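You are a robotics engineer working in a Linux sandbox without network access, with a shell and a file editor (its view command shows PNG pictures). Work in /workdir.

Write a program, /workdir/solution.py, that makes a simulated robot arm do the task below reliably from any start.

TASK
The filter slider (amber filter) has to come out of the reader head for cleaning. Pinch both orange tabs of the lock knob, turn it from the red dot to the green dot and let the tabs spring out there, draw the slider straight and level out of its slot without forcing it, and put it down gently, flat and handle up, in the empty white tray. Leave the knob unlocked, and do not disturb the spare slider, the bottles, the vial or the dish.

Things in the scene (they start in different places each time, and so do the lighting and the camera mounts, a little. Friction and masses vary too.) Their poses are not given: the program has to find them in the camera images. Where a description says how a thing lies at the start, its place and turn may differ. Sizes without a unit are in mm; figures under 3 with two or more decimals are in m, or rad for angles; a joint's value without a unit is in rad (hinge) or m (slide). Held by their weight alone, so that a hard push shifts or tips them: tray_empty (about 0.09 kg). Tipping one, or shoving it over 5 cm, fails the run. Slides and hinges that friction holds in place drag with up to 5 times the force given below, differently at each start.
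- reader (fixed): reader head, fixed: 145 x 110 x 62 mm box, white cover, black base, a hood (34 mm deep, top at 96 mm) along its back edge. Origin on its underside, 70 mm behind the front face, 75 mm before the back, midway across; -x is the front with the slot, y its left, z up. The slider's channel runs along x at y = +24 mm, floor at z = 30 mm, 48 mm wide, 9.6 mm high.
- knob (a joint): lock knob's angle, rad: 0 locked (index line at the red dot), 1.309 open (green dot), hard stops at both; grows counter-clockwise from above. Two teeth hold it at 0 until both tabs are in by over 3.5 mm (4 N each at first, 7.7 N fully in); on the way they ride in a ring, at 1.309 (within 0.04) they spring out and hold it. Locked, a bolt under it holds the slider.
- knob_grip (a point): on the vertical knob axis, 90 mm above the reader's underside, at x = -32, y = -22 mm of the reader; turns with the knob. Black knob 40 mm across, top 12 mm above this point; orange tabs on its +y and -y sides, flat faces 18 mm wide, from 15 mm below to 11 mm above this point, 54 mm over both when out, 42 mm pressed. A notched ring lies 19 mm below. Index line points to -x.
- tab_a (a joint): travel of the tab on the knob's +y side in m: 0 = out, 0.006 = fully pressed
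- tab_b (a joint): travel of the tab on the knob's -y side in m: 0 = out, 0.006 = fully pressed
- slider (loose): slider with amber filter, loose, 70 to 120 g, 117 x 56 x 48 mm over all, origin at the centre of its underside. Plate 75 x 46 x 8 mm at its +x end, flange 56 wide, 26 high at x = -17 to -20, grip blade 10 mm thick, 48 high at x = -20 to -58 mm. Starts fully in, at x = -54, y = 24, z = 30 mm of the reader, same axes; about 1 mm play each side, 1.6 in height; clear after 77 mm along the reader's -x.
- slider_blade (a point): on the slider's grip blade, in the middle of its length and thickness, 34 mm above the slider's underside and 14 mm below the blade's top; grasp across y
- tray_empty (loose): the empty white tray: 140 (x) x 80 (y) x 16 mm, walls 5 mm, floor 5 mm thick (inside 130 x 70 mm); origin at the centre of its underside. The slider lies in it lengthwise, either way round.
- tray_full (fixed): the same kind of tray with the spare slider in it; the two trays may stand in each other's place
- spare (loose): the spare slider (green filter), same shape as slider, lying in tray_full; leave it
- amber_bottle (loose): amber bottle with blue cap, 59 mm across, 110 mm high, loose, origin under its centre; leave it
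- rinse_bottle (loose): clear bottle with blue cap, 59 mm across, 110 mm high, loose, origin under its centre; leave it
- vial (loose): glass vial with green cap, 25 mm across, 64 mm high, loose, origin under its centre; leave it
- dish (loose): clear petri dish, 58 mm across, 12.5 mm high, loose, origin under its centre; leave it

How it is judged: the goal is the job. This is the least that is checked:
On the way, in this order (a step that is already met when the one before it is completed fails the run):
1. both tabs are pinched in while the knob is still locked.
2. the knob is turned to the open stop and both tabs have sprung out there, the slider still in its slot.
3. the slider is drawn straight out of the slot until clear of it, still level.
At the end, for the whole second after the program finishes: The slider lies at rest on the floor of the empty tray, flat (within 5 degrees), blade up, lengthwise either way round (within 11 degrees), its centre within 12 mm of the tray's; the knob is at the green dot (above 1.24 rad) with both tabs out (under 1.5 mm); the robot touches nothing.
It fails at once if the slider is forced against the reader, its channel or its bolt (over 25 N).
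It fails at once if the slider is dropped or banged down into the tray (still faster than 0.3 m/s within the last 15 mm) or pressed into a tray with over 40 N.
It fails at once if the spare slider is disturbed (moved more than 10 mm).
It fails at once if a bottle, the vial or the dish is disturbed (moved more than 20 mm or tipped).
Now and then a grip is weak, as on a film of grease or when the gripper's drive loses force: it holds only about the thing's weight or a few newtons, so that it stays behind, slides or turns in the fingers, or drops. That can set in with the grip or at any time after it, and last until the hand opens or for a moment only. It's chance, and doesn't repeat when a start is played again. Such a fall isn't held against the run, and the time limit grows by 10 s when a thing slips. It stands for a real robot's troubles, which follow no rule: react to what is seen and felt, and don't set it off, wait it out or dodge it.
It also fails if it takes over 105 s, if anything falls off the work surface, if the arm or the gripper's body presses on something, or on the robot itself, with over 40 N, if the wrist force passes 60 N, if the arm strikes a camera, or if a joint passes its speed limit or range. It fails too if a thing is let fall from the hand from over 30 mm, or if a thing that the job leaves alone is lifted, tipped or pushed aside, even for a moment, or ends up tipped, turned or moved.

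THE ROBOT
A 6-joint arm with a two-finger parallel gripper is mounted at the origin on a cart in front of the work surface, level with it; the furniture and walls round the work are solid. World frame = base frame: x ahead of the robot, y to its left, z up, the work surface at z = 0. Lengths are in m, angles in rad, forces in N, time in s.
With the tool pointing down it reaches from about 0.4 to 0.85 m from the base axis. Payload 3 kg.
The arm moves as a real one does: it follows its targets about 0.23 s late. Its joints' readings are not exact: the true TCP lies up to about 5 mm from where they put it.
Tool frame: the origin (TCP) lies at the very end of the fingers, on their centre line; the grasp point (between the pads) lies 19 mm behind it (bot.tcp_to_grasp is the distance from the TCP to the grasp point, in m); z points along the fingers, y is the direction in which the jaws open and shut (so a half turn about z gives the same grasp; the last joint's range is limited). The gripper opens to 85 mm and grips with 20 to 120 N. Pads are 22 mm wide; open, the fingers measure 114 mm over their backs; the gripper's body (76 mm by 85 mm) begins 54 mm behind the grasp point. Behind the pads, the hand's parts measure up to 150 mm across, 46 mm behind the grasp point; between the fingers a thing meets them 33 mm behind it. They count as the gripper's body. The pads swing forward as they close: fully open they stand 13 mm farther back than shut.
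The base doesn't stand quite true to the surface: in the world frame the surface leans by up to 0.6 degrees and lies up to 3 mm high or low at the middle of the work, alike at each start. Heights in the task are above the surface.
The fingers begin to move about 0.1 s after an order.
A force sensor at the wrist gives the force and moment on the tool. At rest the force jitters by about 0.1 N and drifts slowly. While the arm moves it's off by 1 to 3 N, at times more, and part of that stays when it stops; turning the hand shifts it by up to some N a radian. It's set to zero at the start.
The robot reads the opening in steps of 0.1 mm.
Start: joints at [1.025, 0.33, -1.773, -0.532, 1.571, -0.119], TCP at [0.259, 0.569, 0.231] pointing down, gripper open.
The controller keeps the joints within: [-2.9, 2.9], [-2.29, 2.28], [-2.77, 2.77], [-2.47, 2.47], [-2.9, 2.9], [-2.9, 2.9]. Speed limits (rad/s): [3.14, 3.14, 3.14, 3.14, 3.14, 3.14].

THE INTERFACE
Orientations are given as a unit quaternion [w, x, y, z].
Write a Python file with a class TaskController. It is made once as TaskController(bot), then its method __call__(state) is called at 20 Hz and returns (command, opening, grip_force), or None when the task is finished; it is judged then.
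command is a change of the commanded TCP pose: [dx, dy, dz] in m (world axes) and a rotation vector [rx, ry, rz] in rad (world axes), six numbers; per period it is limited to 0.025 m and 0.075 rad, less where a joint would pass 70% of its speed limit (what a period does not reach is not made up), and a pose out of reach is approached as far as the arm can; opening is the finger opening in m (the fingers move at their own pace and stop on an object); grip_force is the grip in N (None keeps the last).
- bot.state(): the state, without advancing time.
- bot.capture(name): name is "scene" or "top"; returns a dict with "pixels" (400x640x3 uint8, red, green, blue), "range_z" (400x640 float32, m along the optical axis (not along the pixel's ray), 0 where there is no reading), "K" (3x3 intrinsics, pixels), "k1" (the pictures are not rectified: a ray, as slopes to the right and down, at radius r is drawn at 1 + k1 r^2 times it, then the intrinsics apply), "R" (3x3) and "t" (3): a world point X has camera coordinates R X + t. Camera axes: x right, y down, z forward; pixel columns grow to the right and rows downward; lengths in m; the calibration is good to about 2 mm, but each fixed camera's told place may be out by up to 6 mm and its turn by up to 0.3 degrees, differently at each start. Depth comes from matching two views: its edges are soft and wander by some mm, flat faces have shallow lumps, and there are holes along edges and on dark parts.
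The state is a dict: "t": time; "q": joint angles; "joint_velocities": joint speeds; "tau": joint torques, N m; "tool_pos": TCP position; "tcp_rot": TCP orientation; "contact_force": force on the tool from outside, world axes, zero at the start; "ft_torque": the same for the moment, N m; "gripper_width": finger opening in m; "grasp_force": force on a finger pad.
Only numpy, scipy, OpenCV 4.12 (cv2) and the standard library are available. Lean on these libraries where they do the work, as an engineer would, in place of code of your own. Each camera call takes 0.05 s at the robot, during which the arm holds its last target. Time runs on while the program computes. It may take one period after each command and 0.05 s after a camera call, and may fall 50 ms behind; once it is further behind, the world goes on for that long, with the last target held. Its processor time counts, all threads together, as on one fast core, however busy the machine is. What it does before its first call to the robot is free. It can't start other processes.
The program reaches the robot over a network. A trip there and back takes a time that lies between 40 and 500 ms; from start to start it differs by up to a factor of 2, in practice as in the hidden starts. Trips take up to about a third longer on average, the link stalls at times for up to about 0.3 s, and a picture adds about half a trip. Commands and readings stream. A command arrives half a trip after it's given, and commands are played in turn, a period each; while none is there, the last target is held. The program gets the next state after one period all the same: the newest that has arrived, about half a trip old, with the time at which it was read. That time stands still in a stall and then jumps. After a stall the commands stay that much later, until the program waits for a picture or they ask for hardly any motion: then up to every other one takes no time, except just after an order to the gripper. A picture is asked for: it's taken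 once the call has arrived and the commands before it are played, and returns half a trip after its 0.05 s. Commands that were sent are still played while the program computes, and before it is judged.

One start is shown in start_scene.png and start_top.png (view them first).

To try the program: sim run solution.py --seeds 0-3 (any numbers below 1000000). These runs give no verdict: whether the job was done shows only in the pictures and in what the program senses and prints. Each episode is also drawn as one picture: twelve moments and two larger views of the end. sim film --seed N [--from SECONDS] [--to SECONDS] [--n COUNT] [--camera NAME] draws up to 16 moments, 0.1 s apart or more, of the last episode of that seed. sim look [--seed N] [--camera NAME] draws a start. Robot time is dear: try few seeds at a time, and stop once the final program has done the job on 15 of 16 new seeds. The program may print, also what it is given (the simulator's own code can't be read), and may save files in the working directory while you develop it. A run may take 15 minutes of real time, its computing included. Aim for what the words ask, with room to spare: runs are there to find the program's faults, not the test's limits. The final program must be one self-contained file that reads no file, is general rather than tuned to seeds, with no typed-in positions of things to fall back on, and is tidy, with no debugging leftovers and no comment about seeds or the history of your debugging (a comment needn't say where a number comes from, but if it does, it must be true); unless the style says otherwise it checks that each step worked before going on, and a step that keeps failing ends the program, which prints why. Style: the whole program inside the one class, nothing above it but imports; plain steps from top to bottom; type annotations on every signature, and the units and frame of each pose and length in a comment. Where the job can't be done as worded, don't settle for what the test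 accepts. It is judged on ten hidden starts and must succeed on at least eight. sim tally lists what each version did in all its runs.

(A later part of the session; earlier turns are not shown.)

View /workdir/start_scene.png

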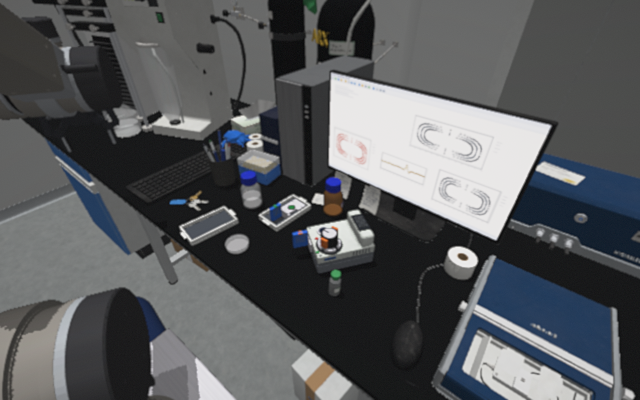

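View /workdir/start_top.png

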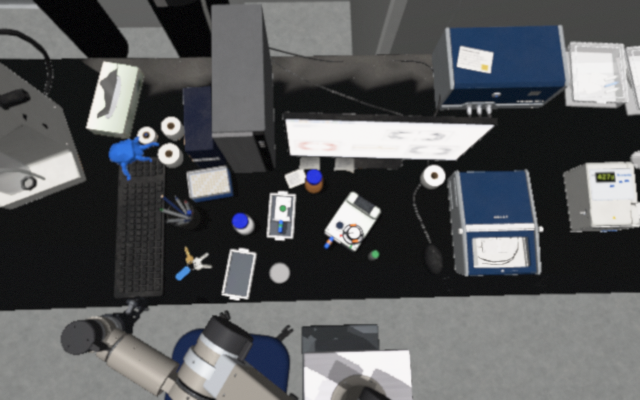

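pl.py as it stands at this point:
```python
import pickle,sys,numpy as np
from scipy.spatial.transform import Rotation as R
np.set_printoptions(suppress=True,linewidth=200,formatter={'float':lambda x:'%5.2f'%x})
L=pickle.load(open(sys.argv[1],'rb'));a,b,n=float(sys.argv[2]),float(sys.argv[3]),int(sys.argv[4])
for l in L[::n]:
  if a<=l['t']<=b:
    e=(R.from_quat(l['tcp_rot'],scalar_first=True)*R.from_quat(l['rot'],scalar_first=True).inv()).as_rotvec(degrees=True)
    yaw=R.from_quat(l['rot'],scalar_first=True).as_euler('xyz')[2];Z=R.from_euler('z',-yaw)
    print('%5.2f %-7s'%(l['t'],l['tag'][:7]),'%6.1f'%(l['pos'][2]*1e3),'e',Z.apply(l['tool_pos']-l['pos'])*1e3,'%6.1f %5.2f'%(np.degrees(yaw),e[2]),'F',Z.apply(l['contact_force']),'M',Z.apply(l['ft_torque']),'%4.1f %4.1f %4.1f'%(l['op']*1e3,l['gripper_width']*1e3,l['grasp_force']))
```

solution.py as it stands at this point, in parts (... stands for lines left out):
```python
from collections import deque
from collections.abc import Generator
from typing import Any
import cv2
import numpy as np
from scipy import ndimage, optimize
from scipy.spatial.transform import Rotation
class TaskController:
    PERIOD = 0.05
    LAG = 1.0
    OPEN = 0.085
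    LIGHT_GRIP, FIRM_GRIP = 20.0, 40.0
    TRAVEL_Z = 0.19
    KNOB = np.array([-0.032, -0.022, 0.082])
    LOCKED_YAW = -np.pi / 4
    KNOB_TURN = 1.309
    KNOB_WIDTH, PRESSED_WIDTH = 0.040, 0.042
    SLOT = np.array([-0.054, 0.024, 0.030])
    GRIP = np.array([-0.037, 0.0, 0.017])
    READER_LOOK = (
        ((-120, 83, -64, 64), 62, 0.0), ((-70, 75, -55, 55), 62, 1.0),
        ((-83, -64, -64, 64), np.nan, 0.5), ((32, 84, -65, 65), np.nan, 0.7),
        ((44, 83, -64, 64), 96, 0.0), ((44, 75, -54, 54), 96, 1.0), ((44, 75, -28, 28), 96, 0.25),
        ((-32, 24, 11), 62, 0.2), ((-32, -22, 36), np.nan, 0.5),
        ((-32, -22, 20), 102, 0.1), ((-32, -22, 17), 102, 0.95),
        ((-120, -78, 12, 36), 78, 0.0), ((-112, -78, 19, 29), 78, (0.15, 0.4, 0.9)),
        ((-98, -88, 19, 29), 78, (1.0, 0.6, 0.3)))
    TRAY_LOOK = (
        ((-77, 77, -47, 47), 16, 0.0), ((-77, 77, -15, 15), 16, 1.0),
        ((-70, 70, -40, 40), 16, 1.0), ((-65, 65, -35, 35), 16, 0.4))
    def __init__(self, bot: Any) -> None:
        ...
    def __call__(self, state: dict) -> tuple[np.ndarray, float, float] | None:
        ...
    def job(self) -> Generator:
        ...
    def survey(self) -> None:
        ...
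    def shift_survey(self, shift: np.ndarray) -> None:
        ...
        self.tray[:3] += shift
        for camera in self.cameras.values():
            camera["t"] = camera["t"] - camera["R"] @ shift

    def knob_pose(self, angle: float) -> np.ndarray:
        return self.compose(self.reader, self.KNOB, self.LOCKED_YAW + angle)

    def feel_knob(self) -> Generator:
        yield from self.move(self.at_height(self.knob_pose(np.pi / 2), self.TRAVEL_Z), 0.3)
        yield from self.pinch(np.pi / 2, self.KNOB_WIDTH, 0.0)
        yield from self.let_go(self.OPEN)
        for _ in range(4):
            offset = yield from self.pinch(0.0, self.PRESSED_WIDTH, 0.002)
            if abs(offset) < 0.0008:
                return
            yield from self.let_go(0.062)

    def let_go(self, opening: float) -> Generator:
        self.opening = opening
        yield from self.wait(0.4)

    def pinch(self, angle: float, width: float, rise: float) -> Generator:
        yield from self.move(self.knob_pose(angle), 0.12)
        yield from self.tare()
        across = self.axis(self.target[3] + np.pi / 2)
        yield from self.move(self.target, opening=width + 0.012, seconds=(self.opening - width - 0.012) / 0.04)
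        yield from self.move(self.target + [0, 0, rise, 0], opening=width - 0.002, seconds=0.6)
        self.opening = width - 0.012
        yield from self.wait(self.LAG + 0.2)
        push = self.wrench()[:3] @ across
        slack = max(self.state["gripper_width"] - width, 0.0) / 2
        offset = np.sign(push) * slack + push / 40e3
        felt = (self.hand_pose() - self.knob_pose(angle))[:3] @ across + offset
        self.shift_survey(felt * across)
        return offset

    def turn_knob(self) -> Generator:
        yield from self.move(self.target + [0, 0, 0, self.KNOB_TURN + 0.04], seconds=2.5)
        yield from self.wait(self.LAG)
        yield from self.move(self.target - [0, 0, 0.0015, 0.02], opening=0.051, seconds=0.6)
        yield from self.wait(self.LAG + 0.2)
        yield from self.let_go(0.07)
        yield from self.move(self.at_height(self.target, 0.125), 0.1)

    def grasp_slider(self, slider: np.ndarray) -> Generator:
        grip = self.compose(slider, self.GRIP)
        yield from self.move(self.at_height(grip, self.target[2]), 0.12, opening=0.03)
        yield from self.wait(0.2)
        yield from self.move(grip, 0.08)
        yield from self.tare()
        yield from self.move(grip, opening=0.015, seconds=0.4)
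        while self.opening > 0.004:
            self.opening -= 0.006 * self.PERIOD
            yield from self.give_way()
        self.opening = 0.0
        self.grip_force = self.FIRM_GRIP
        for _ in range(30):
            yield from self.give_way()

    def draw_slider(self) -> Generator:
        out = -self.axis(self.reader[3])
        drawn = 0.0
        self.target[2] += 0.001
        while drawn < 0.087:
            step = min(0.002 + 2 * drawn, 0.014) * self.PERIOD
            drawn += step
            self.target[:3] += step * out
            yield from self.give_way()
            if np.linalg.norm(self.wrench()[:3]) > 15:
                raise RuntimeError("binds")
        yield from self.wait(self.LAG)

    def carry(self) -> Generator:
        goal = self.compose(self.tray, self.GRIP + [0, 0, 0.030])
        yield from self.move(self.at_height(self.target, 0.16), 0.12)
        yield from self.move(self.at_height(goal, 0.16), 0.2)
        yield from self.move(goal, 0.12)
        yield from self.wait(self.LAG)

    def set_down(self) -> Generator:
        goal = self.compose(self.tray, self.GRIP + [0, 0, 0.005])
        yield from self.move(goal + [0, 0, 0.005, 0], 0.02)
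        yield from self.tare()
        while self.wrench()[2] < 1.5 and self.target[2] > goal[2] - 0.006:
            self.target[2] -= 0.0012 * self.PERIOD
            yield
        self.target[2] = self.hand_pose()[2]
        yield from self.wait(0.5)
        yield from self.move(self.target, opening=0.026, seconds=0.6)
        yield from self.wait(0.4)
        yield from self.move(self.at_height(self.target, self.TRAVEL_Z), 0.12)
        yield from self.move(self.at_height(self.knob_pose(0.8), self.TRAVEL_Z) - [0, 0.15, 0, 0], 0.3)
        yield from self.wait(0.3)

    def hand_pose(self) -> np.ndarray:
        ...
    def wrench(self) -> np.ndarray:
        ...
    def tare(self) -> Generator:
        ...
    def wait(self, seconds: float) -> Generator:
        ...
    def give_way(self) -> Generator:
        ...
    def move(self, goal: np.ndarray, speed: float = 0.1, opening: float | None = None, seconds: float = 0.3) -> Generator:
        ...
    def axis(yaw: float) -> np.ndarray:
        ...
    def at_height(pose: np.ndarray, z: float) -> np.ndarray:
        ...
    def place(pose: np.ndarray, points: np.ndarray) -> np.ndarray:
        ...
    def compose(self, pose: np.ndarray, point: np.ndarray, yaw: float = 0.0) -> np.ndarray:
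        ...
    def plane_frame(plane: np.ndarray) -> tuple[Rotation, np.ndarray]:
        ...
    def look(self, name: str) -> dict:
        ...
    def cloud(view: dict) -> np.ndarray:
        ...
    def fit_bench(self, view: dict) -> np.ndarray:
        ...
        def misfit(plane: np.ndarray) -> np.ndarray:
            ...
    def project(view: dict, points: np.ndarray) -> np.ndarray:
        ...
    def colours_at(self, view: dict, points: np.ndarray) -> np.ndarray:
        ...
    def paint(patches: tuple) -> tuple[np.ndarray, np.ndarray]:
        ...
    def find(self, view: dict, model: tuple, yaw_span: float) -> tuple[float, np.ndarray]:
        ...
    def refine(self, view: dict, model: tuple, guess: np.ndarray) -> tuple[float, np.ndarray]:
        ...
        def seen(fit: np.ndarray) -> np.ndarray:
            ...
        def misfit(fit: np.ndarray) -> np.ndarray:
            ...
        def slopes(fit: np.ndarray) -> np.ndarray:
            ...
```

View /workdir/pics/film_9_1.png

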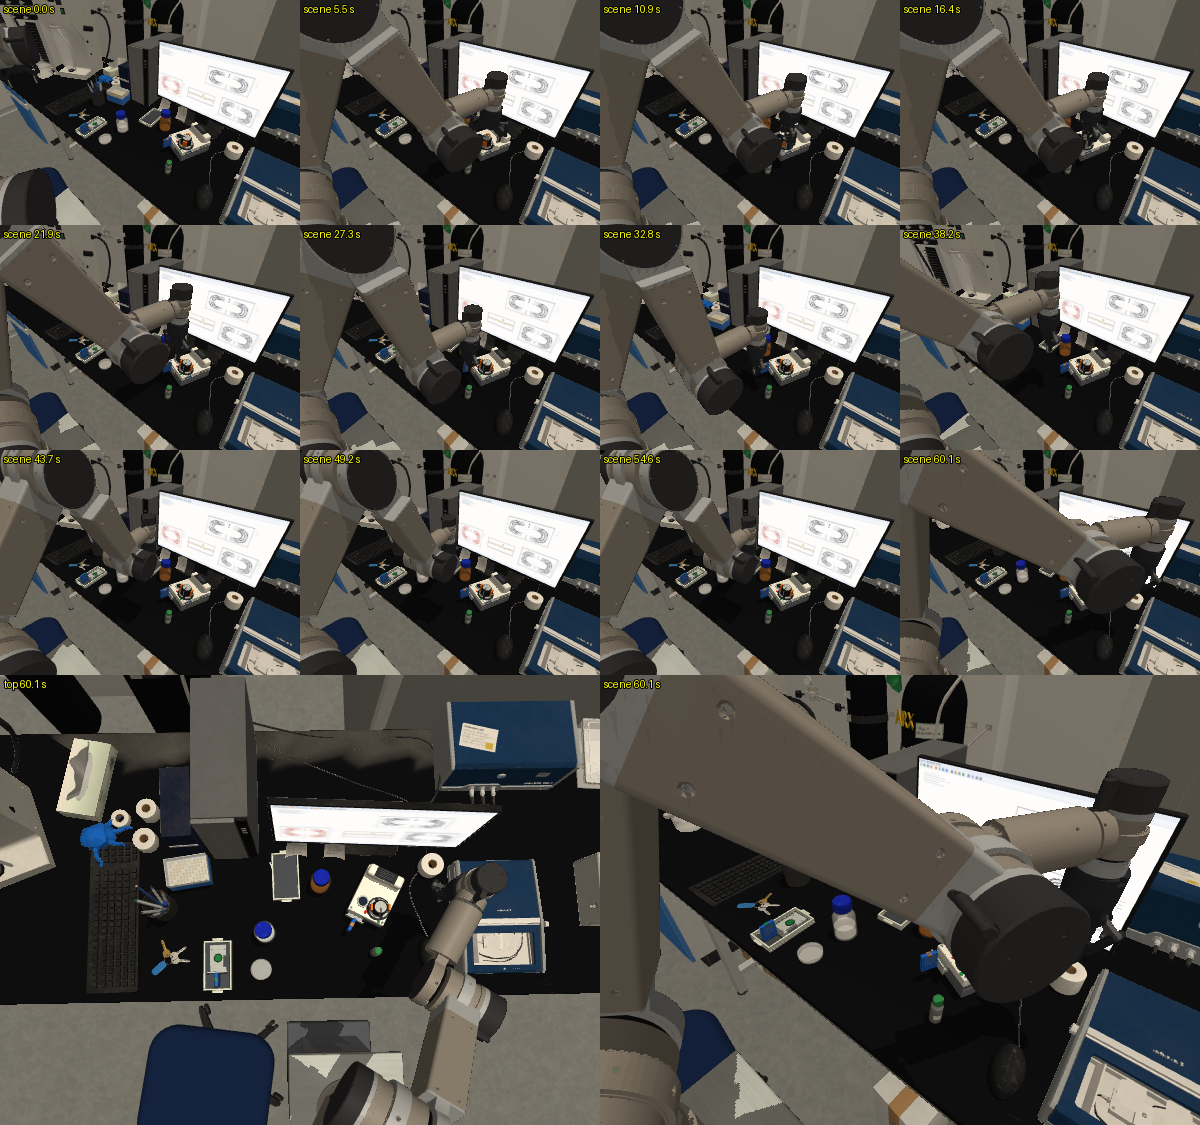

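```bash
cd /workdir; cat > ed.py <<'E'
s=open('solution.py').read()
a=s.index('    def feel_knob');b=s.index('    def carry')
s=s[:a]+'''    def feel_knob(self) -> Generator:
        yield from self.move(self.at_height(self.knob_pose(np.pi / 2), self.TRAVEL_Z), 0.3)
        yield from self.probe(np.pi / 2, self.KNOB_WIDTH, 0.006)
        yield from self.probe(0.0, self.TABS_OUT, 0.009)

    def probe(self, angle: float, width: float, speed: float) -> Generator:
        yield from self.move(self.knob_pose(angle), 0.12)
        yield from self.wait(0.4)
        self.opening = width + 0.024
        yield from self.tare()
        across = self.axis(self.target[3] + np.pi / 2)
        last_free = self.state["gripper_width"]
        while self.state["grasp_force"] < 0.8:
            if self.opening < width - 0.014:
                raise RuntimeError("the fingers did not meet the knob")
            last_free = self.state["gripper_width"]
            self.opening -= speed * self.PERIOD
            yield
        met_at = (last_free + self.state["gripper_width"]) / 2
        offset = np.sign(self.wrench()[:3] @ across) * max(met_at - width, 0.0) / 2
        offset += (self.hand_pose() - self.target)[:3] @ across
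        self.shift_survey(offset * across)
        self.opening = self.OPEN if angle else 0.06
        yield from self.wait(0.3)
        return offset

    def turn_knob(self) -> Generator:
        yield from self.move(self.knob_pose(0.0), opening=0.056)
        yield from self.tare()
        yield from self.move(self.target + [0, 0, 0.003, 0], opening=0.042, seconds=1.0)
        self.opening = 0.03
        yield from self.wait(self.LAG)
        yield from self.move(self.target + [0, 0, 0, self.KNOB_TURN + 0.04], seconds=2.2)
        yield from self.wait(0.5)
        yield from self.move(self.target - [0, 0, 0.002, 0.025], opening=0.051, seconds=0.6)
        yield from self.wait(self.LAG)
        self.opening = 0.07
        yield from self.wait(0.4)
        yield from self.move(self.at_height(self.target, 0.125), 0.1)

    def grasp_slider(self, slider: np.ndarray) -> Generator:
        grip = self.compose(slider, self.GRIP)
        ahead = self.compose(grip, np.array([0.003, 0, 0]))
        yield from self.move(self.at_height(ahead, self.target[2]), 0.12, opening=0.03)
        yield from self.wait(0.2)
        yield from self.move(ahead + [0, 0, 0.018, 0], 0.1)
        yield from self.move(ahead, 0.025)
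        yield from self.move(grip, seconds=0.5, opening=0.018)
        yield from self.tare()
        while self.opening > 0.007:
            self.opening -= 0.008 * self.PERIOD
            yield from self.give_way()
        self.opening = 0.0
        for _ in range(20):
            yield from self.give_way()

    def draw_slider(self) -> Generator:
        out = -self.axis(self.reader[3])
        drawn = 0.0
        while drawn < 0.087:
            step = min(0.0015 + 1.2 * drawn, 0.016) * self.PERIOD
            drawn += step
            self.target[:3] += step * out
            if drawn < 0.003:
                self.target[2] += step * 0.3
            yield from self.give_way()
            if np.linalg.norm(self.wrench()[:3]) > 18:
                raise RuntimeError("binds")
        self.grip_force = self.FIRM_GRIP
        yield from self.wait(0.4)

'''+s[b:]
s=s.replace("KNOB_WIDTH, PRESSED_WIDTH = 0.040, 0.042","KNOB_WIDTH, TABS_OUT = 0.040, 0.054").replace("[-0.037, 0.0, 0.017]","[-0.0375, 0.0, 0.012]").replace("- [0, 0.15, 0, 0], 0.3",", 0.3")
open('solution.py','w').write(s)
E
python3 ed.py; cat solution.py tail.py > dev.py; sim run dev.py --seeds 1-3; python3 pl.py data/log_525_94.pkl 9 56 5 | cut -c1-130
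```

```text
seed 1: ran (58.59 s, 0.69 s of it while the program computed)
  peaks (forces smoothed over 0.04 s; joint_speed as a share of its limit): {'wrist_N': 33.92, 'joint_speed': 0.41}
  printed:
    shift [ 3.448  -4.0311  0.    ] w 0.085392 [0. 0. 0.]
    id 585_47 [ 0.5859 -0.0885  0.     -0.4766] [0.6565 0.1641 0.     0.0255]
    0.0 feel_knob
    shift [ 1.2688 -3.9777 -0.    ] w 0.047376 [ 2.4963 -7.5133  3.9444]
    shift [3.8414 1.2254 0.    ] w 0.061200000000000004 [2.1295 1.033  1.733 ]
    16.0 turn_knob
    24.6 grasp_slider
    31.0 draw_slider
    38.1 carry
    43.3 set_down
    56.1 end
seed 2: ran (60.78 s, 0.59 s of it while the program computed)
  peaks (forces smoothed over 0.04 s; joint_speed as a share of its limit): {'wrist_N': 31.88, 'joint_speed': 0.41}
  printed:
    shift [-4.4341  1.8184  0.    ] w 0.085392 [0. 0. 0.]
    id 525_94 [ 0.5253 -0.14    0.     -0.9489] [ 0.5068  0.3657  0.     -0.2466]
    0.0 feel_knob
    shift [-0.4138 -2.5089 -0.    ] w 0.045648 [-1.0411 -2.9511  1.8503]
    shift [ 3.2421 -0.5347  0.    ] w 0.059904 [3.0048 0.2928 2.2948]
    16.1 turn_knob
    24.8 grasp_slider
    31.1 draw_slider
    38.3 carry
    44.1 set_down
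    58.5 end
seed 3: ran (59.97 s, 0.74 s of it while the program computed)
  peaks (forces smoothed over 0.04 s; joint_speed as a share of its limit): {'wrist_N': 31.0, 'joint_speed': 0.42}
  printed:
    shift [-0.5816  2.2581  0.    ] w 0.085392 [0. 0. 0.]
    id 555_67 [ 0.5559 -0.0582  0.     -0.6799] [0.5237 0.3039 0.     0.0124]
    0.0 feel_knob
    shift [-0.1242  1.172   0.    ] w 0.041616 [-1.0951  1.5331  1.6654]
    shift [5.5643 0.5894 0.    ] w 0.064944 [2.1227 0.075  1.8479]
    17.2 turn_knob
    25.9 grasp_slider
    32.2 draw_slider
    39.3 carry
    45.0 set_down
    57.1 end
seed 1 drawn, picture: /workdir/pics/film_12_1.png
seed 2 drawn, picture: /workdir/pics/film_12_2.png
seed 3 drawn, picture: /workdir/pics/film_12_3.png
3 run
 9.06 feel_kn   80.9 e [ 0.11  0.50  0.58]   -9.4 -0.01 F [-0.19  0.06 -0.08] M [-0.02 -0.03 -0.00] 47.2 49.8  0.0
 9.32 feel_kn   80.9 e [ 0.10  0.49  0.57]   -9.4 -0.01 F [-0.28  0.01 -0.15] M [-0.00 -0.01 -0.02] 45.7 48.2  0.0
 9.57 feel_kn   80.9 e [ 0.11  0.51  0.57]   -9.4 -0.01 F [-0.14  0.16 -0.05] M [-0.00  0.00 -0.00] 44.2 46.7  0.0
 9.81 feel_kn   80.9 e [ 0.11  0.29  0.61]   -9.4 -0.02 F [-0.02 -2.44  1.68] M [-0.57 -0.06 -0.00] 85.0 45.4  1.5
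10.06 feel_kn   80.9 e [ 0.18 -0.03  0.74]   -9.6  0.19 F [-2.25 -10.30  4.24] M [-2.01  0.38 -0.08] 85.0 44.2  5.1
10.31 feel_kn   80.9 e [ 0.11  0.17  0.72]  -16.4  7.02 F [ 0.31 -0.10 -0.25] M [ 0.00 -0.01 -0.01] 85.0 57.9  0.0
10.55 feel_kn   80.9 e [-0.11  0.57  0.70]  -30.4 21.08 F [ 0.09  0.04 -0.50] M [ 0.00 -0.00 -0.00] 85.0 85.0  0.0
10.82 feel_kn   80.9 e [-0.59  0.89  0.73]  -48.6 34.96 F [ 0.38 -0.29 -0.23] M [ 0.01 -0.01 -0.01] 85.0 85.0  0.0
11.06 feel_kn   80.9 e [-1.32  0.94  0.72]  -67.7 43.34 F [-0.34 -0.32 -0.13] M [ 0.02 -0.00 -0.00] 85.0 85.0  0.0
11.30 feel_kn   80.9 e [-2.01  0.63  0.71]  -84.6 44.60 F [-0.62 -0.93 -0.02] M [ 0.00 -0.02  0.01] 85.0 85.0  0.0
11.54 feel_kn   80.9 e [-2.41  0.25  0.73]  -96.1 38.26 F [-0.28 -1.06 -0.20] M [ 0.00 -0.01  0.03] 85.0 85.0  0.0
11.78 feel_kn   80.9 e [-2.51  0.09  0.72]  -99.4 24.75 F [-1.27 -1.15  0.01] M [ 0.02 -0.01 -0.01] 85.0 85.0  0.0
12.02 feel_kn   80.9 e [-2.51  0.11  0.73]  -99.4 10.66 F [-1.55 -1.62 -0.52] M [ 0.00 -0.01  0.02] 85.0 85.0  0.0
12.31 feel_kn   80.9 e [-2.50  0.11  0.74]  -99.4  1.93 F [-1.84 -1.22 -0.43] M [ 0.01 -0.00 -0.00] 78.0 85.0  0.0
12.57 feel_kn   80.9 e [-2.51  0.12  0.75]  -99.4  0.48 F [-1.78 -1.26 -0.66] M [ 0.02 -0.01  0.04] 78.0 83.7  0.0
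12.82 feel_kn   80.9 e [-0.93 -0.47  0.27]  -99.4  0.11 F [-1.92 -1.79 -0.19] M [ 0.02 -0.00  0.01] 78.0 78.0  0.0
13.07 feel_kn   80.9 e [-0.51 -0.75  0.03]  -99.4  0.02 F [-1.87 -1.59 -0.46] M [ 0.04 -0.02  0.03] 78.0 78.0  0.0
13.32 feel_kn   80.9 e [-0.59 -0.79 -0.05]  -99.4  0.00 F [-1.79 -1.65 -0.21] M [ 0.01 -0.02  0.02] 78.0 78.0  0.0
13.57 feel_kn   80.9 e [-0.41 -0.13  0.39]  -99.4  0.00 F [-0.17 -0.21 -0.01] M [-0.01  0.01  0.00] 76.2 78.0  0.0
13.82 feel_kn   80.9 e [-0.38  0.07  0.52]  -99.4  0.00 F [-0.12  0.22 -0.04] M [-0.02  0.01  0.00] 73.9 77.8  0.0
14.07 feel_kn   80.9 e [-0.38  0.06  0.52]  -99.4  0.00 F [-0.15  0.23 -0.18] M [-0.00 -0.01 -0.00] 71.7 75.5  0.0
14.31 feel_kn   80.9 e [-0.36  0.10  0.54]  -99.4  0.00 F [-0.19  0.34 -0.29] M [ 0.01  0.00  0.00] 69.4 73.3  0.0
14.56 feel_kn   80.9 e [-0.38  0.07  0.52]  -99.4  0.00 F [-0.14  0.31 -0.33] M [-0.00  0.01  0.01] 67.2 71.0  0.0
14.78 feel_kn   80.9 e [-0.37  0.06  0.50]  -99.4  0.00 F [-0.17  0.15 -0.14] M [-0.00  0.00 -0.01] 64.9 69.1  0.0
15.05 feel_kn   80.9 e [-0.35  0.08  0.53]  -99.4  0.00 F [-0.33  0.23 -0.22] M [ 0.01  0.01  0.01] 62.7 66.8  0.0
15.32 feel_kn   80.9 e [-0.37  0.07  0.51]  -99.4  0.00 F [-0.28  0.11 -0.19] M [ 0.03 -0.01 -0.00] 60.4 64.4  0.0
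15.57 feel_kn   80.9 e [-0.36  0.08  0.53]  -99.4  0.00 F [-0.51  0.09 -0.16] M [ 0.01 -0.00 -0.01] 58.2 62.1  0.0
15.82 feel_kn   80.9 e [-0.36  0.11  0.58]  -99.4  0.00 F [-0.78  2.92  2.29] M [ 0.65  0.08 -0.01] 60.0 59.9  1.6
16.07 feel_kn   80.9 e [-0.41  0.59  0.85]  -99.4  0.00 F [-0.52  3.88  2.36] M [ 0.80  0.03 -0.04] 60.0 57.6  2.0
16.28 turn_kn   80.9 e [-0.38 -2.37  0.88]  -99.4  0.00 F [-0.33  0.31 -0.17] M [-0.01 -0.01  0.01] 56.3 59.9  0.0
16.54 turn_kn   80.9 e [-0.38 -2.61  0.90]  -99.4  0.00 F [-0.18  0.11 -0.04] M [ 0.01 -0.00 -0.01] 56.0 59.8  0.0
16.79 turn_kn   80.9 e [ 0.00 -1.10  0.79]  -99.4 -0.08 F [ 0.11  0.65  0.18] M [ 0.11  0.03  0.01] 56.0 56.0  0.2
17.05 turn_kn   80.9 e [ 0.22 -0.36  0.39]  -99.4 -0.08 F [-0.52 -3.44  2.09] M [-0.69  0.12 -0.05] 56.0 56.0  1.7
17.32 turn_kn   80.9 e [ 0.26 -0.11  0.45]  -99.4 -0.08 F [-1.13 -3.63  1.34] M [-0.68  0.20 -0.03] 56.0 56.0  1.8
17.56 turn_kn   80.9 e [ 0.27 -0.05  0.47]  -99.4 -0.08 F [-1.28 -3.59  1.03] M [-0.68  0.23 -0.04] 56.0 56.0  1.8
17.81 turn_kn   81.4 e [ 0.29 -0.01  0.02]  -99.4 -0.14 F [ 0.14 -0.08 -0.27] M [ 0.01 -0.03 -0.01] 53.8 56.0  1.8
18.06 turn_kn   82.4 e [ 0.42 -0.01 -0.98]  -99.4 -0.14 F [-1.18 -0.18  0.47] M [-0.02  0.20 -0.04] 49.0 55.7  1.8
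18.31 turn_kn   83.5 e [ 0.35  0.50 -1.64]  -99.4 -0.07 F [ 2.24  1.73  5.30] M [ 0.22 -0.49  0.04] 44.2 52.3  4.6
18.54 turn_kn   83.9 e [ 0.29  0.48 -2.33]  -99.4 -0.07 F [ 1.98  1.58 11.61] M [ 0.31 -0.43  0.03] 42.0 48.2  6.1
18.80 turn_kn   83.9 e [ 0.32  0.09 -2.58]  -99.4 -0.08 F [ 0.58 -11.91 25.41] M [-2.49 -0.23  0.00] 30.0 43.9 15.0
18.97 turn_kn   83.9 e [ 0.37 -0.24 -2.38]  -99.4 -0.08 F [-1.18 -14.09 24.18] M [-2.88  0.06  0.02] 30.0 42.9 16.8
19.30 turn_kn   83.9 e [ 0.34 -0.39 -2.29]  -99.4 -0.08 F [-0.60 -14.15 22.81] M [-2.89 -0.01  0.02] 30.0 42.6 17.0
19.56 turn_kn   83.9 e [ 0.33 -0.40 -2.28]  -99.4 -0.08 F [-0.62 -14.23 22.61] M [-2.87 -0.02  0.02] 30.0 42.6 17.0
19.80 turn_kn   83.9 e [ 0.31 -0.41 -2.27]  -96.6 -2.84 F [-1.26 -14.25 22.77] M [-2.87  0.11  0.02] 30.0 42.6 17.0
20.07 turn_kn   83.9 e [ 0.26 -0.45 -2.28]  -89.2 -10.24 F [-3.15 -13.82 22.82] M [-2.83  0.51  0.03] 30.0 42.6 17.0
20.30 turn_kn   83.9 e [ 0.17 -0.51 -2.30]  -78.5 -18.52 F [-5.22 -13.71 22.43] M [-2.79  1.03 -0.12] 30.0 42.5 17.0
20.56 turn_kn   83.9 e [ 0.07 -0.52 -2.27]  -66.0 -24.09 F [-6.89 -10.97 22.04] M [-2.31  1.35 -0.13] 30.0 42.5 17.1
20.82 turn_kn   83.9 e [-0.06 -0.51 -2.27]  -52.9 -27.86 F [-7.50 -8.38 21.86] M [-1.67  1.46 -0.14] 30.0 42.5 17.2
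21.07 turn_kn   83.9 e [-0.14 -0.47 -2.25]  -40.6 -28.69 F [-6.76 -4.60 21.16] M [-1.01  1.34 -0.16] 30.0 42.5 17.2
21.32 turn_kn   83.9 e [-0.20 -0.42 -2.24]  -30.5 -26.01 F [-5.17 -1.78 20.62] M [-0.45  1.06 -0.18] 30.0 42.5 17.3
21.57 turn_kn   83.9 e [-0.23 -0.36 -2.22]  -23.9 -20.18 F [-2.92 -1.30 19.75] M [-0.07  0.74 -0.17] 30.0 42.5 17.4
21.81 turn_kn   83.9 e [-0.26 -0.29 -2.22]  -22.1 -11.72 F [-1.23 -1.15 19.47] M [-0.05  0.54 -0.17] 30.0 42.5 17.4
22.06 turn_kn   83.9 e [-0.25 -0.26 -2.21]  -22.1 -4.22 F [-0.04 -0.64 19.60] M [-0.01  0.40 -0.16] 30.0 42.5 17.4
22.32 turn_kn   83.9 e [-0.26 -0.25 -2.17]  -22.1 -1.02 F [-0.54  0.19 20.36] M [ 0.10  0.38 -0.45] 30.4 42.5 19.1
22.57 turn_kn   82.9 e [-0.24 -0.26 -1.20]  -22.8  0.17 F [-0.39 -0.11 20.52] M [ 0.14  0.36 -0.61] 40.5 42.5 20.1
22.78 turn_kn   82.0 e [-0.24 -0.29 -0.24]  -23.5  0.90 F [-0.56 -0.24 20.62] M [ 0.14  0.36 -0.62] 50.6 42.5 20.2
23.05 turn_kn   81.9 e [-0.32 -0.25 -0.30]  -23.5  0.89 F [ 5.13  1.56  4.79] M [ 0.58 -0.69 -0.37] 51.0 43.1  9.1
23.30 turn_kn   81.9 e [-0.18 -0.30 -0.15]  -23.5  0.26 F [ 1.53 -1.00 -10.43] M [ 0.05 -0.04 -0.04] 51.0 51.0  4.9
23.57 turn_kn   81.9 e [ 0.53 -0.28  0.59]  -23.5  0.05 F [-1.57 -0.78 -9.43] M [ 0.14  0.53 -0.01] 51.0 51.0  5.0
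23.81 turn_kn   81.9 e [ 0.54 -0.28  0.59]  -23.5  0.03 F [-1.98 -0.91 -9.69] M [ 0.15  0.60  0.02] 51.0 51.0  5.0
24.07 turn_kn   81.9 e [ 0.56 -0.28  0.60]  -23.5  0.02 F [-1.92 -0.82 -9.83] M [ 0.13  0.60  0.03] 70.0 51.0  5.0
24.31 turn_kn   83.4 e [ 0.62 -0.29 -0.79]  -23.5  0.02 F [ 2.55 -1.35 -8.32] M [ 0.05 -0.21 -0.05] 70.0 52.4  4.0
24.57 turn_kn  113.0 e [ 1.65  0.14 -29.47]  -23.5  0.02 F [ 5.47 -2.04 -0.93] M [-0.05 -0.72 -0.00] 70.0 70.0  0.0
24.81 grasp_s  124.0 e [ 3.01 -3.52 -39.15]  -25.5  1.99 F [ 5.62 -1.44 -1.37] M [ 0.00 -0.72  0.02] 67.5 70.0  0.0
25.06 grasp_s  124.4 e [21.06 -32.61 -20.85]  -40.7 17.23 F [ 5.18 -0.00 -1.45] M [ 0.19 -0.71  0.02] 47.7 70.0  0.0
25.29 grasp_s  124.7 e [50.22 -44.25 -5.77]  -53.8 28.44 F [ 5.10  1.10 -1.98] M [ 0.30 -0.63  0.01] 30.7 64.8  0.0
25.57 grasp_s  124.7 e [37.86 -27.83  0.84]  -54.4 19.31 F [ 5.63  1.14 -0.24] M [ 0.34 -0.65  0.03] 30.0 47.4  0.0
25.81 grasp_s  103.3 e [13.19 -8.44 22.29]  -54.4  6.21 F [ 4.30  1.51 -0.96] M [ 0.32 -0.61  0.03] 30.0 30.8  0.0
26.07 grasp_s   68.5 e [ 2.59 -1.21 56.59]  -54.4  0.83 F [ 4.62  1.22 -0.94] M [ 0.35 -0.63  0.02] 30.0 30.0  0.0
26.32 grasp_s   58.9 e [ 1.14  0.23 56.35]  -54.4  0.08 F [ 4.01  0.71 -0.51] M [ 0.33 -0.63  0.04] 30.0 30.0  0.0
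26.57 grasp_s   51.6 e [ 1.16  0.79 34.19]  -54.4 -0.01 F [ 5.26  0.76 -1.57] M [ 0.32 -0.63  0.05] 30.0 30.0  0.0
26.81 grasp_s   43.6 e [ 0.69  0.64 22.68]  -54.4 -0.02 F [ 4.56  0.52 -0.58] M [ 0.32 -0.63  0.03] 30.0 30.0  0.0
27.07 grasp_s   41.7 e [ 0.38  0.36 15.81]  -54.4  0.00 F [ 4.32  1.32 -1.23] M [ 0.34 -0.63  0.05] 28.8 30.0  0.0
27.32 grasp_s   41.7 e [ 2.22  0.32  7.37]  -54.4  0.00 F [ 4.38  1.34 -1.13] M [ 0.34 -0.64  0.04] 20.6 30.0  0.0
27.54 grasp_s   41.7 e [ 2.65  0.27  2.05]  -54.4  0.00 F [ 4.69  1.09 -1.02] M [ 0.34 -0.64  0.02] 18.0 29.7  0.0
27.82 grasp_s   41.7 e [ 1.53  0.33  0.70]  -54.4  0.00 F [ 4.71  1.25 -1.08] M [ 0.34 -0.65  0.03] 18.0 21.7  0.0
28.07 grasp_s   41.7 e [ 0.08  0.32  0.48]  -54.4  0.00 F [ 4.66  1.32 -1.03] M [ 0.34 -0.62  0.03] 18.0 18.0  0.0
28.32 grasp_s   41.7 e [-0.26  0.32  0.42]  -54.4  0.01 F [ 4.61  1.37 -1.02] M [ 0.32 -0.63  0.02] 18.0 18.0  0.0
28.57 grasp_s   41.7 e [-0.17  0.16  0.41]  -54.4  0.00 F [ 4.85  1.39 -1.04] M [ 0.31 -0.63  0.03] 18.0 18.0  0.0
28.80 grasp_s   41.7 e [-0.13  0.09  0.41]  -54.4  0.00 F [ 0.02 -0.00 -0.00] M [ 0.03 -0.00  0.02] 16.8 18.0  0.0
29.06 grasp_s   41.7 e [-0.13  0.09  0.40]  -54.4  0.00 F [-0.15  0.06 -0.07] M [ 0.01  0.01 -0.01] 14.8 18.0  0.0
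29.31 grasp_s   41.7 e [-0.13  0.11  0.42]  -54.4  0.00 F [-0.03  0.16 -0.01] M [ 0.01  0.01 -0.04] 12.8 16.0  0.0
29.54 grasp_s   41.7 e [-0.12  0.09  0.41]  -54.4  0.00 F [-0.27  0.12  0.00] M [ 0.03 -0.01  0.00] 10.8 14.1  0.0
29.82 grasp_s   41.7 e [-0.11  0.10  0.41]  -54.4  0.00 F [-0.16  0.08  0.19] M [ 0.00  0.01 -0.01]  8.8 12.0  0.0
30.06 grasp_s   41.7 e [-0.13  0.09  0.41]  -54.4  0.00 F [ 0.00 -0.50  0.20] M [-0.06 -0.01 -0.04]  6.8 10.1  1.9
30.31 grasp_s   41.8 e [-0.09  0.10  0.40]  -54.4 -0.00 F [-1.50 -2.87  4.16] M [-0.47  0.21 -0.25]  0.0  9.8 20.0
30.57 grasp_s   41.8 e [-0.08  0.12  0.40]  -54.4 -0.00 F [-1.52 -2.82  4.01] M [-0.46  0.23 -0.27]  0.0  9.8 20.0
30.63 grasp_s   41.8 e [-0.06  0.14  0.39]  -54.4 -0.00 F [-1.77 -2.93  4.10] M [-0.47  0.21 -0.25]  0.0  9.8 20.0
31.05 grasp_s   41.8 e [-0.07  0.14  0.35]  -54.4 -0.00 F [-1.59 -2.86  4.03] M [-0.48  0.22 -0.25]  0.0  9.8 20.0
31.28 draw_sl   41.9 e [ 0.38  0.17  0.23]  -54.4  0.00 F [-1.62 -2.76  4.04] M [-0.47  0.22 -0.26]  0.0  9.8 20.0
31.57 draw_sl   42.1 e [ 0.94  0.17  0.02]  -54.4  0.00 F [-1.67 -2.78  4.19] M [-0.47  0.21 -0.25]  0.0  9.8 20.0
31.81 draw_sl   42.4 e [ 1.53 -0.07 -0.27]  -54.4 -0.01 F [ 1.56 -0.94  5.79] M [-0.15 -0.46 -0.14]  0.0  9.8 19.5
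32.02 draw_sl   42.7 e [ 2.38 -0.19 -0.64]  -54.4 -0.07 F [ 1.55 -0.09  7.79] M [ 0.06 -0.57 -0.06]  0.0  9.8 19.5
32.32 draw_sl   42.9 e [ 2.92 -0.18 -0.92]  -54.4 -0.07 F [ 2.61 -0.93 11.43] M [-0.12 -0.84 -0.13]  0.0  9.8 20.1
32.57 draw_sl   42.9 e [ 3.46 -0.40 -1.47]  -54.4 -0.06 F [ 2.45 -0.96 11.29] M [ 0.05 -0.85 -0.04]  0.0  9.8 20.2
32.78 draw_sl   43.0 e [ 4.52 -0.53 -1.53]  -54.4 -0.03 F [ 2.08 -0.24  9.89] M [ 0.13 -0.67  0.02]  0.0  9.8 19.8
33.07 draw_sl   43.0 e [ 5.95 -0.59 -1.59]  -54.4 -0.02 F [ 1.33 -0.46  6.96] M [ 0.08 -0.50 -0.03]  0.0  9.8 19.5
33.31 draw_sl   43.1 e [ 7.73 -0.64 -1.66]  -54.4 -0.02 F [ 1.24 -0.55  5.80] M [ 0.11 -0.48 -0.03]  0.0  9.8 19.5
33.53 draw_sl   43.1 e [ 9.06 -0.68 -1.72]  -54.4 -0.03 F [ 0.67 -0.54  5.26] M [ 0.10 -0.42 -0.03]  0.0  9.8 19.5
33.80 draw_sl   43.2 e [ 8.76 -0.82 -1.60]  -54.4 -0.01 F [-0.20 -0.13 -0.86] M [ 0.01  0.03 -0.01]  0.0  9.8 19.4
34.07 draw_sl   43.2 e [ 8.84 -0.43 -0.39]  -54.4 -0.01 F [ 1.01 -0.62 -4.61] M [-0.08  0.18 -0.08]  0.0  9.8 19.4
34.30 draw_sl   43.2 e [ 9.46 -0.19  0.24]  -54.4 -0.02 F [ 1.31 -1.87 -4.94] M [-0.32  0.13 -0.18]  0.0  9.8 19.6
34.47 draw_sl   43.1 e [10.87 -0.10  0.41]  -54.4 -0.02 F [ 1.53 -2.31 -5.71] M [-0.38  0.13 -0.22]  0.0  9.8 19.7
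34.82 draw_sl   43.1 e [ 9.39  0.01  0.55]  -54.4 -0.01 F [ 1.54 -3.16 -5.81] M [-0.46  0.08 -0.26]  0.0  9.8 20.1
35.05 draw_sl   43.1 e [ 9.78  0.04  0.54]  -54.4 -0.00 F [ 1.58 -3.48 -6.07] M [-0.47  0.09 -0.27]  0.0  9.8 20.2
35.32 draw_sl   43.1 e [ 9.54  0.07  0.57]  -54.4  0.00 F [ 1.77 -2.88 -6.08] M [-0.49  0.07 -0.28]  0.0  9.8 20.3
35.56 draw_sl   43.1 e [ 9.68  0.10  0.59]  -54.4 -0.00 F [ 1.55 -3.46 -6.33] M [-0.50  0.08 -0.28]  0.0  9.8 20.4
35.78 draw_sl   43.1 e [10.08  0.12  0.61]  -54.4  0.00 F [ 1.76 -2.73 -5.66] M [-0.50  0.08 -0.29]  0.0  9.8 20.4
36.07 draw_sl   43.1 e [ 9.54  0.12  0.61]  -54.4  0.00 F [ 1.14 -3.64 -5.78] M [-0.55  0.06 -0.30]  0.0  9.8 20.5
36.27 draw_sl   43.1 e [10.09  0.27  0.62]  -54.4  0.00 F [ 0.72 -3.79 -5.18] M [-0.62  0.05 -0.34]  0.0  9.8 21.3
36.55 draw_sl   43.0 e [ 9.69  0.29  0.61]  -54.4 -0.00 F [ 1.45 -3.87 -4.68] M [-0.65  0.03 -0.35]  0.0  9.8 21.5
36.82 draw_sl   43.0 e [ 9.40  0.33  0.61]  -54.4  0.00 F [ 1.43 -3.50 -4.46] M [-0.67  0.02 -0.32]  0.0  9.8 21.6
37.07 draw_sl   43.0 e [ 9.38  0.32  0.59]  -54.4  0.00 F [ 1.20 -3.31 -4.33] M [-0.65  0.04 -0.36]  0.0  9.8 21.6
37.32 draw_sl   43.0 e [ 9.39  0.33  0.59]  -54.4  0.00 F [ 0.94 -3.28 -3.99] M [-0.62  0.05 -0.34]  0.0  9.8 21.6
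37.55 draw_sl   43.0 e [ 9.63  0.42  0.62]  -54.4  0.04 F [ 0.20 -0.29 -4.10] M [-0.01  0.21 -0.03]  0.0  9.8 19.6
37.82 draw_sl   43.0 e [ 9.44  0.59  0.82]  -54.4  0.04 F [ 0.17  0.06 -0.90] M [ 0.01  0.04  0.00]  0.0  9.8 20.1
38.05 draw_sl   43.0 e [ 6.11  0.40  0.64]  -54.4  0.02 F [-0.06 -0.16 -0.98] M [ 0.01  0.02  0.00]  0.0  9.8 20.1
39.33 carry     46.3 e [-0.25  0.35 -2.71]  -54.4  0.00 F [-0.18 -0.18 -1.07] M [ 0.00  0.03 -0.02]  0.0  9.5 45.8
39.59 carry     76.0 e [-0.37  0.72 -32.41]  -54.4  0.00 F [-0.27 -0.15 -0.99] M [ 0.02  0.03  0.00]  0.0  9.5 45.8
39.83 carry    118.9 e [ 0.60  2.44 -68.89]  -54.4  0.00 F [-0.55  0.13 -1.84] M [ 0.02  0.04 -0.03]  0.0  9.5 45.8
40.08 carry    153.0 e [-1.39  0.93 -80.25]  -54.4  0.00 F [-0.10 -0.57 -0.66] M [ 0.02  0.02  0.01]  0.0  9.5 45.8
40.31 carry    160.1 e [-0.37 -2.51 -54.24]  -54.0 -0.36 F [-1.06  0.62 -1.62] M [ 0.03  0.01 -0.01]  0.0  9.5 45.8
40.59 carry    160.4 e [22.02 -25.21 -16.14]  -50.4 -3.97 F [-0.01  0.07 -1.27] M [ 0.03  0.02 -0.01]  0.0  9.5 45.8
40.85 carry    161.1 e [53.86 -68.82 -3.70]  -43.9 -9.99 F [ 0.31 -0.55 -0.92] M [-0.03 -0.02 -0.03]  0.0  9.5 45.8
41.08 carry    161.9 e [69.14 -113.77  0.93]  -35.9 -14.96 F [ 0.09 -0.25 -1.01] M [-0.03 -0.00 -0.01]  0.0  9.5 45.8
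41.35 carry    162.7 e [59.78 -138.39  2.35]  -27.7 -16.94 F [ 0.28  0.26 -1.16] M [ 0.03  0.02 -0.01]  0.0  9.5 46.0
41.60 carry    163.4 e [41.51 -141.27  2.80]  -20.4 -16.51 F [ 0.41 -0.54 -0.67] M [-0.00  0.03 -0.00]  0.0  9.5 46.0
41.83 carry    163.8 e [25.46 -123.65  3.40]  -15.5 -14.37 F [-0.19 -0.38 -2.31] M [ 0.06  0.03 -0.02]  0.0  9.5 46.0
42.10 carry    163.1 e [12.98 -69.68  5.13]  -14.1 -8.29 F [-0.50  0.15 -1.12] M [ 0.02  0.02 -0.01]  0.0  9.5 46.0
42.35 carry    138.5 e [ 4.55 -23.54 30.36]  -14.1 -3.00 F [ 1.55 -0.63 -0.95] M [ 0.06  0.04 -0.00]  0.0  9.5 46.0
42.58 carry     96.2 e [ 0.44 -5.01 69.45]  -14.1 -0.64 F [ 1.05 -0.11 -0.21] M [ 0.03  0.03  0.00]  0.0  9.5 46.0
42.84 carry     58.3 e [ 1.81  0.91 89.64]  -14.1 -0.10 F [ 1.12 -0.18  0.21] M [ 0.02  0.02 -0.02]  0.0  9.5 46.0
43.10 carry     46.0 e [ 2.35  2.15 63.16]  -14.1 -0.04 F [ 0.29 -0.84 -0.23] M [-0.00  0.01 -0.00]  0.0  9.5 46.0
43.34 carry     46.0 e [ 2.52  2.58 26.05]  -14.1 -0.03 F [ 0.72  0.03 -1.47] M [ 0.01  0.05 -0.02]  0.0  9.5 46.0
43.58 carry     46.0 e [ 1.31  1.54  6.22]  -14.1 -0.02 F [ 0.79 -0.66 -1.18] M [ 0.01  0.03 -0.01]  0.0  9.5 46.0
43.80 carry     46.0 e [ 0.43  0.73  1.72]  -14.1 -0.01 F [ 1.06 -0.17 -0.80] M [ 0.02  0.03 -0.01]  0.0  9.5 46.0
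44.09 set_dow   45.8 e [ 0.29  0.20  0.89]  -14.1 -0.01 F [ 1.26 -0.51 -1.03] M [ 0.00  0.03 -0.02]  0.0  9.5 46.0
45.25 set_dow   41.7 e [ 0.14  0.05  4.88]  -14.1  0.05 F [ 0.78 -0.31 -1.05] M [-0.01  0.03 -0.01]  0.0  9.5 46.0
45.49 set_dow   34.5 e [ 0.11 -0.03 11.85]  -14.1  0.05 F [ 0.81 -0.39 -1.42] M [ 0.00  0.03 -0.01]  0.0  9.5 46.0
45.76 set_dow   28.1 e [-0.04 -0.26 14.25]  -14.1  0.05 F [ 0.88 -0.42 -1.28] M [ 0.00  0.03 -0.01]  0.0  9.5 46.0
46.01 set_dow   26.0 e [-0.34 -0.54 10.43]  -14.1  0.05 F [ 1.01 -0.67 -1.23] M [ 0.02  0.03  0.00]  0.0  9.5 46.0
46.24 set_dow   26.0 e [-0.78 -0.98  3.97]  -14.1  0.06 F [ 0.84 -0.76 -1.40] M [ 0.02  0.04 -0.01]  0.0  9.5 46.0
46.51 set_dow   26.0 e [-1.27 -1.10 -0.05]  -14.1  0.05 F [ 0.80 -0.19 -1.05] M [-0.00  0.02 -0.02]  0.0  9.5 46.0
46.76 set_dow   26.0 e [-0.28 -0.10  0.34]  -14.1  0.05 F [ 0.49 -0.25 -1.23] M [ 0.01  0.00 -0.02]  0.0  9.5 46.0
47.01 set_dow   26.0 e [-0.06  0.14  0.49]  -14.1  0.05 F [ 0.89 -0.33 -1.20] M [ 0.01  0.02 -0.01]  0.0  9.5 46.0
47.26 set_dow   25.9 e [ 0.02  0.23  0.68]  -14.1 -0.01 F [-0.03 -0.09  0.00] M [-0.01  0.00 -0.00]  0.0  9.5 46.0
47.52 set_dow   25.6 e [ 0.05  0.23  0.98]  -14.1 -0.02 F [-0.02 -0.28  0.06] M [-0.00 -0.01 -0.00]  0.0  9.5 46.0
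47.77 set_dow   25.3 e [ 0.06  0.24  1.30]  -14.1 -0.02 F [-0.02 -0.01  0.01] M [-0.00 -0.01 -0.01]  0.0  9.5 46.0
48.01 set_dow   25.0 e [ 0.04  0.21  1.06]  -14.1 -0.02 F [ 0.34 -0.05 -0.02] M [-0.00 -0.02 -0.00]  0.0  9.5 46.0
48.26 set_dow   24.7 e [ 0.01  0.19  1.11]  -14.1 -0.02 F [ 0.63 -0.20 -0.01] M [-0.02 -0.00 -0.01]  0.0  9.5 46.0
48.48 set_dow   24.4 e [-0.47  0.52  1.16]  -14.1  0.04 F [ 0.29 -0.03  0.10] M [-0.01 -0.01 -0.01]  0.0  9.5 46.0
48.75 set_dow   24.1 e [-0.49  0.48  1.12]  -14.1  0.04 F [ 0.45 -0.01  0.15] M [-0.02 -0.00 -0.01]  0.0  9.5 46.0
49.00 set_dow   23.8 e [-0.54  0.46  1.09]  -14.1  0.04 F [ 0.16  0.18  0.20] M [ 0.01  0.00 -0.00]  0.0  9.5 46.0
49.26 set_dow   23.5 e [-0.16  0.81  1.43]  -14.1  0.04 F [ 0.24 -0.06  0.19] M [ 0.02 -0.02 -0.01]  0.0  9.5 46.0
49.49 set_dow   23.2 e [-0.02  0.91  1.62]  -14.1  0.03 F [ 0.34 -0.10 -0.20] M [ 0.01  0.01 -0.01]  0.0  9.5 46.0
49.76 set_dow   22.9 e [-0.22  0.77  1.38]  -14.1  0.04 F [ 0.23  0.22  0.05] M [ 0.00 -0.01 -0.00]  0.0  9.5 46.0
50.01 set_dow   22.6 e [-0.12  0.85  1.53]  -14.1  0.04 F [ 0.30 -0.13  0.26] M [ 0.00 -0.01  0.01]  0.0  9.5 46.0
50.26 set_dow   22.3 e [-0.26  0.70  1.34]  -14.1  0.04 F [ 0.16  0.06  0.22] M [-0.01  0.01 -0.01]  0.0  9.5 46.0
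50.51 set_dow   22.0 e [-0.17  0.79  1.48]  -14.1  0.04 F [ 0.26  0.12  0.50] M [-0.01 -0.01 -0.01]  0.0  9.5 46.0
50.74 set_dow   21.7 e [-0.30  0.63  1.30]  -14.1  0.04 F [ 0.34  0.04  0.03] M [ 0.01 -0.01 -0.00]  0.0  9.5 46.0
51.01 set_dow   21.4 e [-0.29  0.65  1.33]  -14.1  0.04 F [-0.03  0.03  0.40] M [-0.01 -0.02  0.01]  0.0  9.5 46.0
51.26 set_dow   21.1 e [-0.39  0.59  1.23]  -14.1  0.04 F [-0.10  0.46  0.05] M [ 0.00 -0.00  0.00]  0.0  9.5 46.0
51.49 set_dow   20.8 e [-0.47  0.48  1.09]  -14.1  0.04 F [-0.07  0.08  0.06] M [-0.00  0.01 -0.01]  0.0  9.5 46.0
51.75 set_dow   20.5 e [-0.44  0.52  1.17]  -14.1  0.04 F [ 0.04  0.24  0.20] M [ 0.02 -0.02  0.00]  0.0  9.5 46.0
51.99 set_dow   20.2 e [ 0.16 -0.26  0.97]  -14.1 -0.03 F [ 0.24  0.20  0.32] M [ 0.00 -0.01 -0.02]  0.0  9.5 46.0
52.24 set_dow   19.9 e [ 0.28 -0.16  1.15]  -14.1 -0.03 F [ 0.34  0.54  0.36] M [-0.01  0.01 -0.00]  0.0  9.5 46.0
52.49 set_dow   19.6 e [ 0.13 -0.32  0.94]  -14.1 -0.03 F [ 0.25  0.21  0.35] M [ 0.00 -0.02 -0.00]  0.0  9.5 46.0
52.73 set_dow   19.3 e [ 0.22 -0.21  1.12]  -14.1 -0.03 F [ 0.25 -0.05  0.23] M [ 0.01  0.00  0.01]  0.0  9.5 46.0
53.00 set_dow   19.0 e [ 0.07 -0.37  0.90]  -14.1 -0.03 F [ 0.29 -0.03  0.36] M [ 0.01  0.00 -0.01]  0.0  9.5 46.0
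53.26 set_dow   18.7 e [ 0.14 -0.29  1.04]  -14.1 -0.03 F [ 0.02  0.25  0.57] M [ 0.01 -0.02  0.01]  0.0  9.5 46.0
53.51 set_dow   19.7 e [ 0.45  0.03  0.00]  -14.1 -0.03 F [-0.47  0.21  2.84] M [ 0.02  0.03 -0.02]  0.0  9.5 46.4
53.73 set_dow   19.7 e [ 0.61  0.15 -0.02]  -14.1 -0.04 F [-1.01 -0.17  4.23] M [-0.10  0.11 -0.01]  0.0  9.5 46.4
54.01 set_dow   19.7 e [ 0.62  0.19 -0.05]  -14.1 -0.03 F [-1.62 -0.51  6.73] M [-0.18  0.20 -0.03]  0.5  9.5 46.9
54.26 set_dow   19.7 e [ 0.59  0.19 -0.06]  -14.1 -0.03 F [-1.63 -0.69  6.76] M [-0.18  0.18 -0.03] 13.0  9.5 46.9
54.49 set_dow   19.7 e [ 0.59  0.18 -0.06]  -14.1 -0.03 F [-1.75 -0.71  6.69] M [-0.19  0.19 -0.03] 25.5  9.5 46.9
54.75 set_dow   19.7 e [ 0.61  0.17 -0.07]  -14.1 -0.03 F [-0.26  0.41  1.06] M [ 0.00 -0.04 -0.03] 26.0 17.6  0.0
55.01 set_dow   20.2 e [ 0.62  0.17 -0.64]  -14.1 -0.03 F [-0.42  0.32  1.09] M [ 0.01 -0.05 -0.02] 26.0 26.1  0.0
55.26 set_dow   37.8 e [ 0.42  0.11 -18.63]  -14.1 -0.03 F [-0.44  0.17  0.99] M [-0.00 -0.04 -0.02] 26.0 26.1  0.0
55.50 set_dow   72.8 e [ 0.64  0.93 -51.63]  -14.1 -0.03 F [-0.05  0.15  0.59] M [-0.01 -0.05 -0.00] 26.0 26.1  0.0
55.75 set_dow  115.5 e [ 2.15  2.76 -78.18]  -14.1 -0.03 F [ 0.19 -0.13  0.81] M [-0.01 -0.03 -0.01] 26.0 26.1  0.0
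55.86 set_dow  156.3 e [ 2.32  3.19 -107.07]  -14.1 -0.03 F [-0.39 -0.11  1.53] M [ 0.00 -0.02  0.01] 26.0 26.1  0.0
```

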